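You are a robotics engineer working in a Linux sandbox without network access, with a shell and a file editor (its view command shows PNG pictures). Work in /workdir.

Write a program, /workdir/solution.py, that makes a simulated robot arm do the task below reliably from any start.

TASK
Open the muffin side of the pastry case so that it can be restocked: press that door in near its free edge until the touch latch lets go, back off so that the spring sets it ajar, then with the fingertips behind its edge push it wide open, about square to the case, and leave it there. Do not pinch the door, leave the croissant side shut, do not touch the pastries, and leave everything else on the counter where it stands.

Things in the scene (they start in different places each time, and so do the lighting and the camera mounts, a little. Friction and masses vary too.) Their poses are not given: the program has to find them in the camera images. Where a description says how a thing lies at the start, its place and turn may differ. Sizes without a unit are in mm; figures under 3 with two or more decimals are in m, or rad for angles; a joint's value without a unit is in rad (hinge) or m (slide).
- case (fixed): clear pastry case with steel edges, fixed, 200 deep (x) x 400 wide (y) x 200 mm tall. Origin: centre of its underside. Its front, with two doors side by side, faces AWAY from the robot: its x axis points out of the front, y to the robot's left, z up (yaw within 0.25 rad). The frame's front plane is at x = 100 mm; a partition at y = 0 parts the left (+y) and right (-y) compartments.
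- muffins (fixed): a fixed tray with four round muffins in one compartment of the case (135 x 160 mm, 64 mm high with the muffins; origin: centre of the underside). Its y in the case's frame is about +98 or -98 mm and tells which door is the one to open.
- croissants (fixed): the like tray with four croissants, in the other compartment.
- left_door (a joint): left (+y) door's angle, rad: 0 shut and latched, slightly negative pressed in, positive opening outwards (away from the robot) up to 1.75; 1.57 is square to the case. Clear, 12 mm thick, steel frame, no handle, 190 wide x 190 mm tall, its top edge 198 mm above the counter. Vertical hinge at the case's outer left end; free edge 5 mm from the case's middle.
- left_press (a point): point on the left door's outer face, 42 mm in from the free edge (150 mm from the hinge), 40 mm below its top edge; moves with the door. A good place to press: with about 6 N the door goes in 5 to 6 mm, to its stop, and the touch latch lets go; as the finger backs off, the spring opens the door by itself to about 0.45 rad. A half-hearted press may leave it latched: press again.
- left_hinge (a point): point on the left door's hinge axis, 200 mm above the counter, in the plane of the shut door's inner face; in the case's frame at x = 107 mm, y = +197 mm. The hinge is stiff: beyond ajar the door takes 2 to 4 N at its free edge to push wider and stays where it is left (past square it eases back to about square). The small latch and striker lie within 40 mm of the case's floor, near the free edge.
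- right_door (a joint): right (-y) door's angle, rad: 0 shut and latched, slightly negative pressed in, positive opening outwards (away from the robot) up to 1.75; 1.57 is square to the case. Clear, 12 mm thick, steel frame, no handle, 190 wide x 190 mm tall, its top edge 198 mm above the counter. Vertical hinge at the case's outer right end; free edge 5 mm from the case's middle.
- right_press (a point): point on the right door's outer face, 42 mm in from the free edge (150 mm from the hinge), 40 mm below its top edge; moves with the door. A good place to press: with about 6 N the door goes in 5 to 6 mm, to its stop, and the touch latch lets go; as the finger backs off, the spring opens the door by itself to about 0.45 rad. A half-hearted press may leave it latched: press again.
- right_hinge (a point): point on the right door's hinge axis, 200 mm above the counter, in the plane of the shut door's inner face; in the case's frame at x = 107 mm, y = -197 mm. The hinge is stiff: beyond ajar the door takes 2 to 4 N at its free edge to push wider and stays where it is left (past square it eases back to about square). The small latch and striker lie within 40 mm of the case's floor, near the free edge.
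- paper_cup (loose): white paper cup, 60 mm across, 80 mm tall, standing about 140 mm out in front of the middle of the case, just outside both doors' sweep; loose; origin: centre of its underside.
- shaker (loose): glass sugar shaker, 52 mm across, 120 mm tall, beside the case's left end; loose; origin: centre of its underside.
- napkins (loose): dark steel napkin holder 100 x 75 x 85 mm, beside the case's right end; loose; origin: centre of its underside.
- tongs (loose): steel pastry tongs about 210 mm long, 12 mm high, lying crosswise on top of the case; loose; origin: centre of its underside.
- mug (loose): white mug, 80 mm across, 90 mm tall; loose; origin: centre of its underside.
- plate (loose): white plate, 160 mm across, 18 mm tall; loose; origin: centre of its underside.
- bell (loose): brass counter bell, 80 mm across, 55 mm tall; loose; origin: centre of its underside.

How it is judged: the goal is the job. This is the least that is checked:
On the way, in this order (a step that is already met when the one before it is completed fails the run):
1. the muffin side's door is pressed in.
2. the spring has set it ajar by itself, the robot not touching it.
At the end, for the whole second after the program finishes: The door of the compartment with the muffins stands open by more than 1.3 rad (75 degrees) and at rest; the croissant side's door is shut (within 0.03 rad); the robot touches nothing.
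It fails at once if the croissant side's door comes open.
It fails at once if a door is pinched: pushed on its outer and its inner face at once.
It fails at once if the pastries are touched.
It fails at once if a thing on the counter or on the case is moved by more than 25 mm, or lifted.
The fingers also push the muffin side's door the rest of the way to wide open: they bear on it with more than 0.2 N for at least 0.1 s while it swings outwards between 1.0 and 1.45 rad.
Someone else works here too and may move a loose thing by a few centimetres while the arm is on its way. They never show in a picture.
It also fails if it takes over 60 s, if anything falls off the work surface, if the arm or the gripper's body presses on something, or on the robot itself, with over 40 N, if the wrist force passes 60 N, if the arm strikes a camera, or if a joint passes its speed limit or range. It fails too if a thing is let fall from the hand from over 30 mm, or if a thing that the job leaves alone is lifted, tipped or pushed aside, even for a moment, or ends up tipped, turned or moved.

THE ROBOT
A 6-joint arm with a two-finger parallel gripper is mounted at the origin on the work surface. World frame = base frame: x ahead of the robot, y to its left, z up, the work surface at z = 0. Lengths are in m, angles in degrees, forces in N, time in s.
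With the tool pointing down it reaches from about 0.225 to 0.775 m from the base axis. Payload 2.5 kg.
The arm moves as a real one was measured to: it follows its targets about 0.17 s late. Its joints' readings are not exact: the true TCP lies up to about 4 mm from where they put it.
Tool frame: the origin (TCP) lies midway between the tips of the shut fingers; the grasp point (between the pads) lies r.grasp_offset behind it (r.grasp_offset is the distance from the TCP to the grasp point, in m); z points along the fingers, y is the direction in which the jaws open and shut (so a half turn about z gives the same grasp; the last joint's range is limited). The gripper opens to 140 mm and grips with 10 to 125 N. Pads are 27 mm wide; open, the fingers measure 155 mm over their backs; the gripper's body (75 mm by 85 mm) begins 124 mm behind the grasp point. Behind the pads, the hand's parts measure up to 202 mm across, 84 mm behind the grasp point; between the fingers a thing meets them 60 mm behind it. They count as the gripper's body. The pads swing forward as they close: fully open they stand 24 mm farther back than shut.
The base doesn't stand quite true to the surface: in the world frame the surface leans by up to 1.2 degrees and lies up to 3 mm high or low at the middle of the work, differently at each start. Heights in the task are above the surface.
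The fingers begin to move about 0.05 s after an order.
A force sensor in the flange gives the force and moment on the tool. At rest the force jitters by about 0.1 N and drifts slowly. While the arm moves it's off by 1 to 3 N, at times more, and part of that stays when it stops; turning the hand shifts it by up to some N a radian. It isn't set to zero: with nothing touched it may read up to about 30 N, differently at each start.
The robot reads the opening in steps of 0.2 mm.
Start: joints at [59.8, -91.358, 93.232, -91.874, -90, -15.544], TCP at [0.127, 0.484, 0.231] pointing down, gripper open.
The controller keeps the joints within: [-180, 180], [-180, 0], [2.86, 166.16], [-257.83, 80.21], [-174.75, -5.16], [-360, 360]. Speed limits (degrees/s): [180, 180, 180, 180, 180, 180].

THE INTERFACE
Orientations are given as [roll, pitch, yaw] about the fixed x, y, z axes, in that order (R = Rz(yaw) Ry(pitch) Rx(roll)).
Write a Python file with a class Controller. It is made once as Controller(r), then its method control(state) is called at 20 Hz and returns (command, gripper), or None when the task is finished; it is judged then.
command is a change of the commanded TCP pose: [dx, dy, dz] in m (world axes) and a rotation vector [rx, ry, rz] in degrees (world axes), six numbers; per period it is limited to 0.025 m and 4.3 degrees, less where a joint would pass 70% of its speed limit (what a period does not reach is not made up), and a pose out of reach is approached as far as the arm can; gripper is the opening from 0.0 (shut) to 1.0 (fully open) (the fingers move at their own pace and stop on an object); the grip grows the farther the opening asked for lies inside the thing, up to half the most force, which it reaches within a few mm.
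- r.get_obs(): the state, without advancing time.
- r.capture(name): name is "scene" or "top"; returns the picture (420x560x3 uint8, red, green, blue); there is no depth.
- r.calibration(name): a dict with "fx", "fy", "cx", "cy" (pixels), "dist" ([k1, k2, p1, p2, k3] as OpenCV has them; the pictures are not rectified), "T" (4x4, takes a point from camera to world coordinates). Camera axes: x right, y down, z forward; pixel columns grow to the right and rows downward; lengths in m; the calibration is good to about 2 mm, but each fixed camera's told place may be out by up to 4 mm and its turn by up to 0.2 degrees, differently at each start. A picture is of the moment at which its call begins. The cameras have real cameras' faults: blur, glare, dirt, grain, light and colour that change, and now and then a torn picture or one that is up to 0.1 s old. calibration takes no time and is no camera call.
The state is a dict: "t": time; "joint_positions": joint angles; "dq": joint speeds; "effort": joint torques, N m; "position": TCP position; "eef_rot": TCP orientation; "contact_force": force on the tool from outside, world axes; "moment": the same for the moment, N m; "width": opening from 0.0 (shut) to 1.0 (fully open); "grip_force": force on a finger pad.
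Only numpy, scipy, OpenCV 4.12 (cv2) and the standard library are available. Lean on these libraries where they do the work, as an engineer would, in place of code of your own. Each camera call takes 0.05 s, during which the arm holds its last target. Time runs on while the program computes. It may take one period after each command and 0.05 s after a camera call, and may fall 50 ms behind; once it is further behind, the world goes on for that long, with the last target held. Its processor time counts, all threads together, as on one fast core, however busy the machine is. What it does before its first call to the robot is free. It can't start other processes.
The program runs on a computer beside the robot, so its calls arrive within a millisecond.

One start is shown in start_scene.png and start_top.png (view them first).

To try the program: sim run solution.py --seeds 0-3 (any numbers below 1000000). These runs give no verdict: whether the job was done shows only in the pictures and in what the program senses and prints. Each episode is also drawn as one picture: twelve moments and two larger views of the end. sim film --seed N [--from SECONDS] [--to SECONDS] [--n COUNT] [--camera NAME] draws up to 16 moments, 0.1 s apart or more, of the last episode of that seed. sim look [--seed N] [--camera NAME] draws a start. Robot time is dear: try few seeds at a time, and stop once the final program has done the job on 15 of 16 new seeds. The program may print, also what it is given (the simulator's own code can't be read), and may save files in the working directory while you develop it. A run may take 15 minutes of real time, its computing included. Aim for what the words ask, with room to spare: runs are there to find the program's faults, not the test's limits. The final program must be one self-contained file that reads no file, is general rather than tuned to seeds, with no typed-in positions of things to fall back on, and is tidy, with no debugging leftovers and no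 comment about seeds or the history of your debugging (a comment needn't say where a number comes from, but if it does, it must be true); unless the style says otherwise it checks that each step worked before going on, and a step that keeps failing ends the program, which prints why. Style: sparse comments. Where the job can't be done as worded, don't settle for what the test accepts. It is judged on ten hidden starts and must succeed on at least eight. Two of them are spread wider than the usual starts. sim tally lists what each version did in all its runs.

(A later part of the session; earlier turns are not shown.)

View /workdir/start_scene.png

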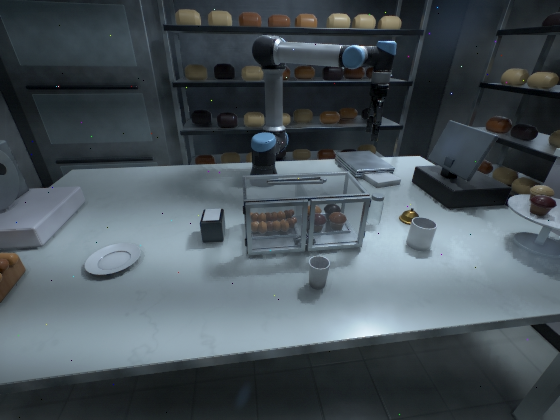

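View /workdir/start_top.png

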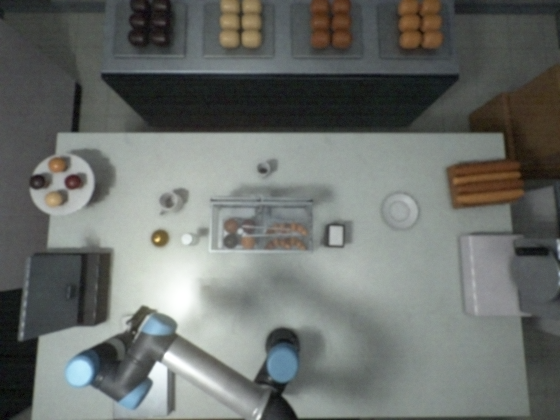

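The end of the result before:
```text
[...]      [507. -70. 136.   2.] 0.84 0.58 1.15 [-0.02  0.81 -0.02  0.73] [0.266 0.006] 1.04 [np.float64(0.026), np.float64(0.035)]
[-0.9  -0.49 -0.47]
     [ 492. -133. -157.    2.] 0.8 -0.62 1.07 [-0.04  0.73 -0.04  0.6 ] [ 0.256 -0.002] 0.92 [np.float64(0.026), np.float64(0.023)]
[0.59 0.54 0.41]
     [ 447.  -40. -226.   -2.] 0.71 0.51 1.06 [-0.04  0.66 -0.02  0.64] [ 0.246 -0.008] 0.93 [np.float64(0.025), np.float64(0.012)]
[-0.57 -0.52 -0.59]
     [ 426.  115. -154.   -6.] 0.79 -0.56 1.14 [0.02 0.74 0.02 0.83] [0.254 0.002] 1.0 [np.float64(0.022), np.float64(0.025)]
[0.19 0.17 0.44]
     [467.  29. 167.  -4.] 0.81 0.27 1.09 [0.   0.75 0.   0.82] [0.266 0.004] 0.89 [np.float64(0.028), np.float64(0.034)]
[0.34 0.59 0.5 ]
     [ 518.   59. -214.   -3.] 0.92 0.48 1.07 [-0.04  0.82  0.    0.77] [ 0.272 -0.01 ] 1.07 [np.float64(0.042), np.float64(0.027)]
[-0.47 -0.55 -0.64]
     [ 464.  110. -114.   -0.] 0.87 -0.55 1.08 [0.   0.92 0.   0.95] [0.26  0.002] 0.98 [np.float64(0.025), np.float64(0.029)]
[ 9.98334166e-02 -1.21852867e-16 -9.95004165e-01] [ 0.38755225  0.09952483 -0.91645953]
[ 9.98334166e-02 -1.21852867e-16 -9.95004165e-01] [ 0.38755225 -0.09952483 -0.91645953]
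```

```bash
cd /workdir; time sim run solution.py --seeds 3-4; ls data pics; cat $(ls data/log*|head -1)
```

```text
seed 3: ran (32.02 s, 1.97 s of it while the program computed)
  peaks (forces smoothed over 0.04 s; joint_speed as a share of its limit): {'wrist_N': 16.83, 'joint_speed': 0.36}
  printed:
    [-0.63 -0.14 -0.39]
    Case at [ 0.488 -0.133  0.042 -0.003], muffins on the right
    door 15.0583 0.46 0.7486458 (np.float64(0.0), np.float32(0.8977711)) (array([0.252, 0.002]), np.float32(1.1333089))
    Door at 0.46 rad
    door 29.5 1.58 0.57199365 (np.float64(0.0), np.float32(0.90193033)) (array([0.252, 0.002]), np.float32(0.8980017))
    Door at 1.58 rad
    Done
seed 4: ran (30.62 s, 1.48 s of it while the program computed)
  peaks (forces smoothed over 0.04 s; joint_speed as a share of its limit): {'wrist_N': 17.96, 'joint_speed': 0.31}
  printed:
    [-0.75 -0.48 -0.55]
    Case at [ 0.539 -0.026 -0.208  0.002], muffins on the right
    door 13.925 0.44 0.7853416 (np.float64(0.060000000000000005), np.float32(0.677683)) (array([0.262, 0.004]), np.float32(0.8637436))
    Door at 0.44 rad
    door 28.2167 1.58 0.88201755 (np.float64(0.060000000000000005), np.float32(0.6649709)) (array([0.264, 0.006]), np.float32(0.9257537))
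    Door at 1.58 rad
    Done
seed 3 drawn, picture: /workdir/pics/film_18_3.png
seed 4 drawn, picture: /workdir/pics/film_18_4.png
2 run
data:
g1799215822071.pkl
g1799215822218.pkl
g1799215822623.pkl
g1799215822780.pkl
g1799215886060.pkl
g1799215886384.pkl
g1799215886682.pkl
g1799215886784.pkl
g1799215898098.pkl
g1799215899625.pkl
g1799215900046.pkl
g1799215900112.pkl
g1799215908763.pkl
g1799215911714.pkl
g1799215912327.pkl
g1799215912455.pkl
l_1.3655_000.0.pkl
l_1.3655_015.1.pkl
l_1.3655_029.5.pkl
l_1.3830_000.0.pkl
l_1.3830_013.9.pkl
l_1.3830_028.2.pkl
log_1.3655.txt
log_1.3830.txt

pics:
film_18_3.png
film_18_4.png
look_1.png
P 8.06 0.0215 0.0220 0.3590
P 8.11 0.0210 0.0219 0.3898
P 8.16 0.0205 0.0217 0.1090
P 8.21 0.0200 0.0214 -0.3500
P 8.26 0.0195 0.0210 -0.5992
P 8.31 0.0190 0.0206 -0.1773
P 8.36 0.0185 0.0201 0.1110
P 8.41 0.0180 0.0197 0.4867
P 8.46 0.0175 0.0192 -0.3825
P 8.51 0.0170 0.0187 -0.1554
P 8.56 0.0165 0.0182 0.2984
P 8.61 0.0160 0.0177 0.3787
P 8.66 0.0155 0.0172 0.1219
P 8.71 0.0150 0.0167 0.2068
P 8.76 0.0145 0.0162 -0.1122
P 8.81 0.0140 0.0157 0.0935
P 8.86 0.0135 0.0152 0.1510
P 8.91 0.0130 0.0147 -0.4237
P 8.96 0.0125 0.0142 0.3104
P 9.01 0.0120 0.0137 0.3974
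P 9.06 0.0115 0.0132 -0.0534
P 9.11 0.0110 0.0127 0.1322
P 9.16 0.0105 0.0122 -0.0178
P 9.21 0.0100 0.0117 -0.5600
P 9.26 0.0095 0.0112 -0.5626
P 9.31 0.0090 0.0107 -0.7221
P 9.36 0.0085 0.0102 -0.6400
P 9.41 0.0080 0.0097 -0.3403
P 9.46 0.0075 0.0092 -0.7067
P 9.51 0.0070 0.0087 0.2224
P 9.56 0.0065 0.0082 0.1178
P 9.61 0.0060 0.0077 -0.3753
P 9.66 0.0055 0.0072 0.1257
P 9.71 0.0050 0.0067 -0.2824
P 9.76 0.0045 0.0062 0.1897
P 9.81 0.0040 0.0057 -0.0316
P 9.86 0.0035 0.0052 -0.5119
P 9.91 0.0030 0.0047 -0.0053
P 9.96 0.0025 0.0042 -0.2424
P 10.01 0.0020 0.0037 0.0591
P 10.06 0.0015 0.0032 -0.1936
P 10.11 0.0010 0.0027 0.1555
P 10.16 0.0005 0.0022 0.3528
P 10.21 -0.0000 0.0017 -0.0141
P 10.26 -0.0005 0.0012 0.0434
P 10.31 -0.0010 0.0007 -0.4197
P 10.36 -0.0015 0.0002 -0.2370
P 10.41 -0.0020 -0.0003 -0.2658
P 10.46 -0.0025 -0.0008 -1.3635
P 10.51 -0.0030 -0.0013 -0.7047
P 10.56 -0.0035 -0.0018 -0.3570
P 10.61 -0.0040 -0.0023 -0.0499
P 10.66 -0.0045 -0.0028 -0.1008
P 10.71 -0.0050 -0.0033 0.0715
P 10.76 -0.0055 -0.0038 -0.0448
P 10.81 -0.0060 -0.0043 -0.1359
P 10.86 -0.0065 -0.0047 2.8263
P 10.91 -0.0070 -0.0049 4.3723
P 10.96 -0.0072 -0.0054 3.7476
P 11.01 -0.0074 -0.0058 4.7435
P 11.06 -0.0076 -0.0061 5.1576
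P 11.11 -0.0078 -0.0063 5.5549
P 11.16 -0.0080 -0.0066 5.6874
P 11.21 -0.0082 -0.0068 6.0035
P 11.26 -0.0084 -0.0071 5.5757
P 11.31 -0.0086 -0.0073 5.7205
P 11.36 -0.0088 -0.0075 5.4016
P 11.41 -0.0090 -0.0077 5.6353
P 11.46 -0.0092 -0.0079 5.3944
P 11.51 -0.0094 -0.0081 5.2317
P 11.56 -0.0096 -0.0083 5.3575
P 11.61 -0.0098 -0.0085 5.4114
P 11.66 -0.0100 -0.0087 5.3572
P 11.71 -0.0102 -0.0089 5.0727
P 11.76 -0.0104 -0.0091 5.2224
P 11.81 -0.0106 -0.0093 4.9871
P 11.86 -0.0108 -0.0095 5.4652
P 11.91 -0.0110 -0.0097 5.7684
P 11.96 -0.0112 -0.0099 5.7308
P 12.01 -0.0114 -0.0101 5.6612
P 12.06 -0.0116 -0.0103 5.4986
P 12.11 -0.0118 -0.0105 5.7881
P 12.16 -0.0120 -0.0107 6.6828
P 12.21 -0.0122 -0.0107 7.6675
P 12.26 -0.0124 -0.0108 9.6910
P 12.31 -0.0126 -0.0108 10.9217
P 12.36 -0.0128 -0.0109 12.3024
H 12.41 -0.0128 -0.0109 13.3509
H 12.46 -0.0128 -0.0110 14.1107
H 12.51 -0.0128 -0.0110 14.1768
H 12.56 -0.0128 -0.0110 15.0277
H 12.61 -0.0128 -0.0110 15.2852
B 12.66 0.1568 -0.0110 15.5046
B 12.71 0.1570 -0.0109 13.8886
B 12.76 0.1576 -0.0106 5.9973
B 12.81 0.1601 -0.0091 0.4373
B 12.86 0.1647 -0.0053 -0.3448
B 12.91 0.1712 0.0004 1.9310
B 12.96 0.1793 0.0075 1.0760
B 13.01 0.1887 0.0155 0.4084
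B 13.06 0.1986 0.0240 -0.3306
B 13.11 0.2084 0.0321 -1.2177
B 13.16 0.2172 0.0393 -0.4225
S 19.95 0.3769 -0.1441 0.2609 0.6293 -0.1621 0.1648
S 20.00 -0.0521 -0.4346 -0.3666 0.6293 -0.1621 0.1648
S 20.05 0.3040 -0.0345 0.1532 0.6293 -0.1621 0.1648
S 20.10 0.3681 0.2005 0.6538 0.6294 -0.1622 0.1648
S 20.15 -0.2808 0.5386 0.5570 0.6296 -0.1622 0.1648
S 20.20 -0.0761 0.2464 0.3483 0.6298 -0.1622 0.1648
S 20.25 -0.3436 0.7243 0.6437 0.6302 -0.1623 0.1648
S 20.30 -1.0406 -0.1130 0.7091 0.6307 -0.1623 0.1648
S 20.35 -1.8052 -0.1464 0.7667 0.6312 -0.1624 0.1648
S 20.40 -0.9505 -0.1967 0.9551 0.6319 -0.1625 0.1648
S 20.45 -0.8387 0.4050 1.2576 0.6326 -0.1626 0.1648
S 20.50 -0.4533 -0.0672 1.0122 0.6335 -0.1629 0.1648
S 20.55 0.0864 0.2855 0.3375 0.6345 -0.1630 0.1648
S 20.60 -0.1061 0.2926 0.6094 0.6356 -0.1632 0.1648
S 20.65 -0.4997 0.2081 0.6902 0.6367 -0.1634 0.1648
S 20.70 -1.3107 0.8602 0.3011 0.6380 -0.1637 0.1648
S 20.75 -0.9155 1.0933 0.3091 0.6393 -0.1640 0.1648
S 20.80 -0.4397 0.2276 1.2978 0.6408 -0.1644 0.1648
S 20.85 -0.0889 0.6497 0.6092 0.6423 -0.1647 0.1648
S 20.90 0.0694 0.2015 0.7273 0.6440 -0.1651 0.1648
S 20.95 0.2089 -0.1688 0.1600 0.6457 -0.1656 0.1648
S 21.00 -0.5295 -0.3119 0.6190 0.6475 -0.1661 0.1648
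S 21.05 -0.7887 0.3866 0.9254 0.6494 -0.1666 0.1648
S 21.10 -1.0583 0.5763 0.3255 0.6514 -0.1672 0.1648
S 21.15 -0.5521 0.4989 0.2184 0.6534 -0.1678 0.1648
S 21.20 0.5440 -0.6361 0.7630 0.6555 -0.1685 0.1648
S 21.25 -0.1834 0.5137 0.5484 0.6576 -0.1692 0.1648
S 21.30 -0.6209 0.3237 -0.2476 0.6599 -0.1700 0.1648
S 21.35 -1.1862 0.5330 1.0744 0.6622 -0.1709 0.1648
S 21.40 -0.5004 0.5758 -0.2905 0.6646 -0.1718 0.1648
S 21.45 -1.4492 0.2131 -0.1550 0.6670 -0.1729 0.1648
S 21.50 -0.6876 -0.1053 0.1215 0.6695 -0.1739 0.1649
S 21.55 -2.0429 1.0949 0.0443 0.6720 -0.1750 0.1648
S 21.60 -1.9090 0.8829 -0.5722 0.6745 -0.1762 0.1648
S 21.65 -0.9527 0.7909 0.3895 0.6771 -0.1774 0.1648
S 21.70 -0.4985 0.1606 -1.1386 0.6797 -0.1788 0.1649
S 21.75 -2.2334 0.9875 -0.5593 0.6823 -0.1802 0.1649
S 21.80 -0.5360 1.1319 0.1889 0.6850 -0.1816 0.1648
S 21.85 -0.2515 -0.0560 -0.2612 0.6877 -0.1832 0.1649
S 21.90 -1.2290 0.6129 0.6771 0.6903 -0.1848 0.1648
S 21.95 -1.3664 1.6513 -0.8681 0.6930 -0.1865 0.1648
S 22.00 -1.3067 0.5616 1.0103 0.6957 -0.1883 0.1648
S 22.05 -1.2366 0.4190 0.7447 0.6984 -0.1901 0.1648
S 22.10 -1.8454 1.4997 -0.4955 0.7010 -0.1920 0.1649
S 22.15 -0.5996 1.4981 -0.0825 0.7037 -0.1940 0.1648
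S 22.20 -2.0690 0.9463 -0.7088 0.7063 -0.1960 0.1648
S 22.25 -2.3176 1.0799 -0.3353 0.7089 -0.1982 0.1649
S 22.30 -2.0605 1.2945 -1.3614 0.7115 -0.2003 0.1649
S 22.35 -2.5706 1.9564 -1.6539 0.7141 -0.2026 0.1648
S 22.40 -3.0605 2.0524 -0.2247 0.7166 -0.2049 0.1649
S 22.45 -1.9059 2.0339 -1.5062 0.7191 -0.2073 0.1649
S 22.50 -1.1442 1.7956 -1.2170 0.7215 -0.2097 0.1649
S 22.55 -1.1198 1.4247 -1.1460 0.7239 -0.2121 0.1649
S 22.60 -1.0308 1.5446 -1.7123 0.7262 -0.2146 0.1649
S 22.65 -1.0331 1.3641 -2.0828 0.7285 -0.2172 0.1649
S 22.70 -2.3954 1.2718 -1.9781 0.7307 -0.2198 0.1649
S 22.75 -1.2151 0.1720 -0.9640 0.7329 -0.2224 0.1649
S 22.80 -1.9867 2.1751 -1.0289 0.7350 -0.2251 0.1649
S 22.85 -1.3607 1.0740 -0.7202 0.7370 -0.2278 0.1649
S 22.90 -2.6687 1.8934 -1.4903 0.7389 -0.2305 0.1649
S 22.95 -1.2520 0.9196 -2.6832 0.7408 -0.2333 0.1649
S 23.00 -1.3668 1.6687 -0.5933 0.7426 -0.2360 0.1649
S 23.05 -2.1022 1.4523 -1.4222 0.7444 -0.2388 0.1649
S 23.10 -3.1604 2.5455 -1.3928 0.7461 -0.2415 0.1649
S 23.15 -2.0338 1.0886 -1.0953 0.7477 -0.2443 0.1649
S 23.20 -2.2114 0.7825 -1.5361 0.7492 -0.2471 0.1649
S 23.25 -2.3672 1.2891 -1.4076 0.7507 -0.2498 0.1649
S 23.30 -1.7796 0.4801 -0.5243 0.7520 -0.2526 0.1649
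S 23.35 -1.1806 1.6926 -1.7283 0.7534 -0.2553 0.1649
S 23.40 -1.4898 1.9451 -0.9336 0.7546 -0.2579 0.1649
S 23.45 -2.9873 1.2702 -1.2427 0.7558 -0.2606 0.1649
S 23.50 -1.5604 1.6615 -0.5788 0.7569 -0.2632 0.1649
S 23.55 -2.0370 1.0743 -1.9298 0.7579 -0.2658 0.1649
S 23.60 -1.8967 1.3154 -1.0641 0.7589 -0.2683 0.1649
S 23.65 -2.5609 0.9151 -1.7861 0.7598 -0.2708 0.1649
S 23.70 -2.6942 2.1298 -1.9515 0.7606 -0.2732 0.1649
S 23.75 -2.3513 1.7073 -1.4208 0.7614 -0.2756 0.1649
S 23.80 -2.9450 1.6445 -0.9663 0.7622 -0.2779 0.1649
S 23.85 -2.8332 1.7805 -1.5093 0.7628 -0.2801 0.1649
S 23.90 -2.8320 0.7846 -1.5619 0.7635 -0.2823 0.1649
S 23.95 -3.3659 0.9843 -1.7798 0.7640 -0.2844 0.1649
S 24.00 -2.5193 0.9629 -0.7897 0.7645 -0.2865 0.1649
S 24.05 -2.3097 -0.2493 -0.6796 0.7650 -0.2884 0.1649
S 24.10 -3.0212 0.9132 -0.6180 0.7655 -0.2903 0.1649
S 24.15 -2.4966 2.0759 -0.6392 0.7658 -0.2921 0.1649
S 24.20 -2.7563 1.1952 -0.8530 0.7662 -0.2938 0.1649
S 24.25 -3.3950 0.8785 -0.6319 0.7665 -0.2954 0.1649
S 24.30 -3.2569 1.2709 -0.8535 0.7668 -0.2969 0.1649
S 24.35 -3.2970 0.4826 -0.2657 0.7671 -0.2983 0.1649
S 24.40 -2.7331 1.0357 -0.3859 0.7673 -0.2997 0.1649
S 24.45 -1.6968 0.7042 0.1140 0.7675 -0.3009 0.1649
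S 24.50 -2.5237 0.5247 -0.4566 0.7677 -0.3020 0.1649
S 24.55 -2.7443 0.6805 -0.0596 0.7678 -0.3031 0.1649
S 24.60 -2.4248 -0.0829 -0.6809 0.7679 -0.3040 0.1649
S 24.65 -2.7431 -0.0285 0.3516 0.7681 -0.3048 0.1649
S 24.70 -2.0898 -0.0152 -0.0091 0.7682 -0.3056 0.1649
S 24.75 -2.5766 0.7413 -0.0414 0.7682 -0.3062 0.1649
S 24.80 -2.4417 0.9576 0.4917 0.7683 -0.3067 0.1649
S 24.85 -2.8140 0.9033 0.2803 0.7684 -0.3071 0.1649

real	0m43.663s
user	0m0.036s
sys	0m0.000s
```

View /workdir/pics/film_18_3.png

```bash
cd /workdir; sim film --seed 4 --from 10.8 --to 12.6 --n 16; grep -v ^S data/log_1.3830.txt | tail -55
```

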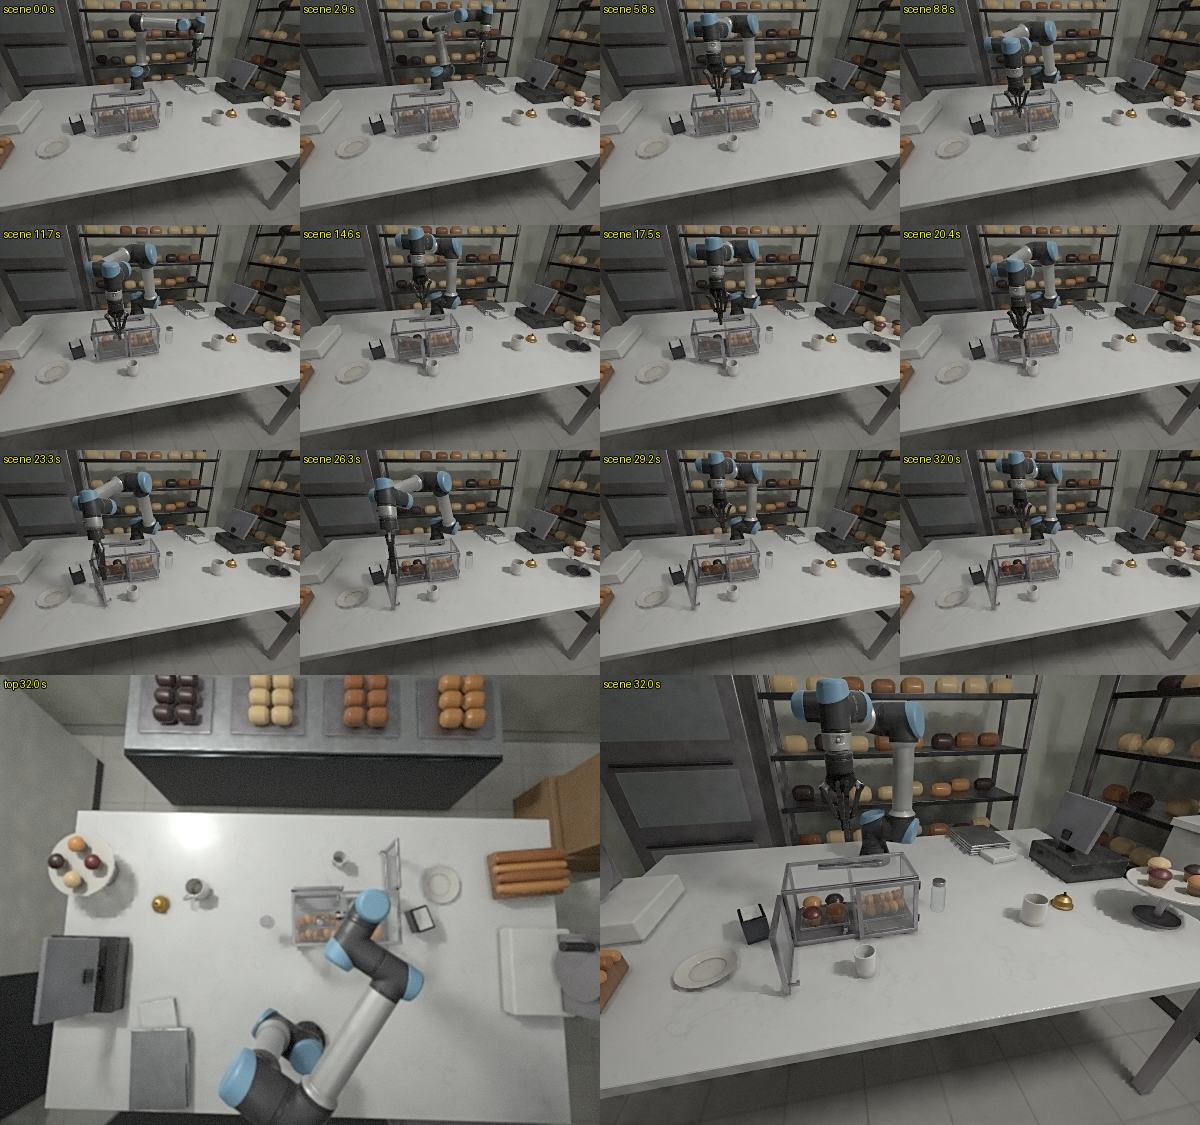

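```text
picture: /workdir/pics/part_0_4.png
P 9.32 0.0045 0.0062 -0.6301
P 9.38 0.0040 0.0057 -0.7138
P 9.43 0.0035 0.0052 -0.7458
P 9.47 0.0030 0.0047 -0.2595
P 9.53 0.0025 0.0042 -0.1542
P 9.57 0.0020 0.0037 -0.1734
P 9.62 0.0015 0.0032 -0.0452
P 9.68 0.0010 0.0029 3.8408
P 9.72 0.0008 0.0026 4.0471
P 9.78 0.0006 0.0022 4.2379
P 9.82 0.0004 0.0018 5.8480
P 9.88 0.0002 0.0016 5.1970
P 9.93 -0.0000 0.0014 5.4832
P 9.97 -0.0002 0.0011 5.6823
P 10.03 -0.0004 0.0009 5.0738
P 10.07 -0.0006 0.0007 5.2137
P 10.12 -0.0008 0.0005 5.0836
P 10.18 -0.0010 0.0003 5.2617
P 10.22 -0.0012 0.0001 5.2028
P 10.28 -0.0014 -0.0001 4.4252
P 10.32 -0.0016 -0.0003 5.1116
P 10.38 -0.0018 -0.0005 4.8115
P 10.43 -0.0020 -0.0007 4.8450
P 10.47 -0.0022 -0.0009 4.4471
P 10.53 -0.0024 -0.0011 4.7015
P 10.57 -0.0026 -0.0013 4.6893
P 10.62 -0.0028 -0.0015 4.8636
P 10.68 -0.0030 -0.0017 5.3115
P 10.72 -0.0032 -0.0019 4.3646
P 10.78 -0.0034 -0.0021 4.5761
P 10.82 -0.0036 -0.0023 4.6812
P 10.88 -0.0038 -0.0025 4.6320
P 10.93 -0.0040 -0.0027 4.6899
P 10.97 -0.0042 -0.0029 4.8171
P 11.03 -0.0044 -0.0030 6.5665
P 11.07 -0.0046 -0.0030 8.3284
P 11.12 -0.0048 -0.0031 9.3622
P 11.18 -0.0050 -0.0032 10.8015
P 11.22 -0.0052 -0.0032 11.7289
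H 11.28 -0.0052 -0.0033 12.9897
H 11.32 -0.0052 -0.0033 14.1825
H 11.38 -0.0052 -0.0033 14.5566
H 11.43 -0.0052 -0.0033 15.1532
H 11.47 -0.0052 -0.0033 15.3406
B 11.53 0.1619 -0.0034 15.3984
B 11.57 0.1621 -0.0033 13.9898
B 11.62 0.1626 -0.0030 8.7918
B 11.68 0.1649 -0.0019 1.0027
B 11.72 0.1695 0.0015 0.4969
B 11.78 0.1761 0.0066 -0.1042
B 11.82 0.1843 0.0129 -1.0417
B 11.88 0.1937 0.0202 -2.5935
B 11.93 0.2036 0.0276 -2.3754
B 11.97 0.2134 0.0349 0.9872
B 12.03 0.2222 0.0412 -1.4118
```

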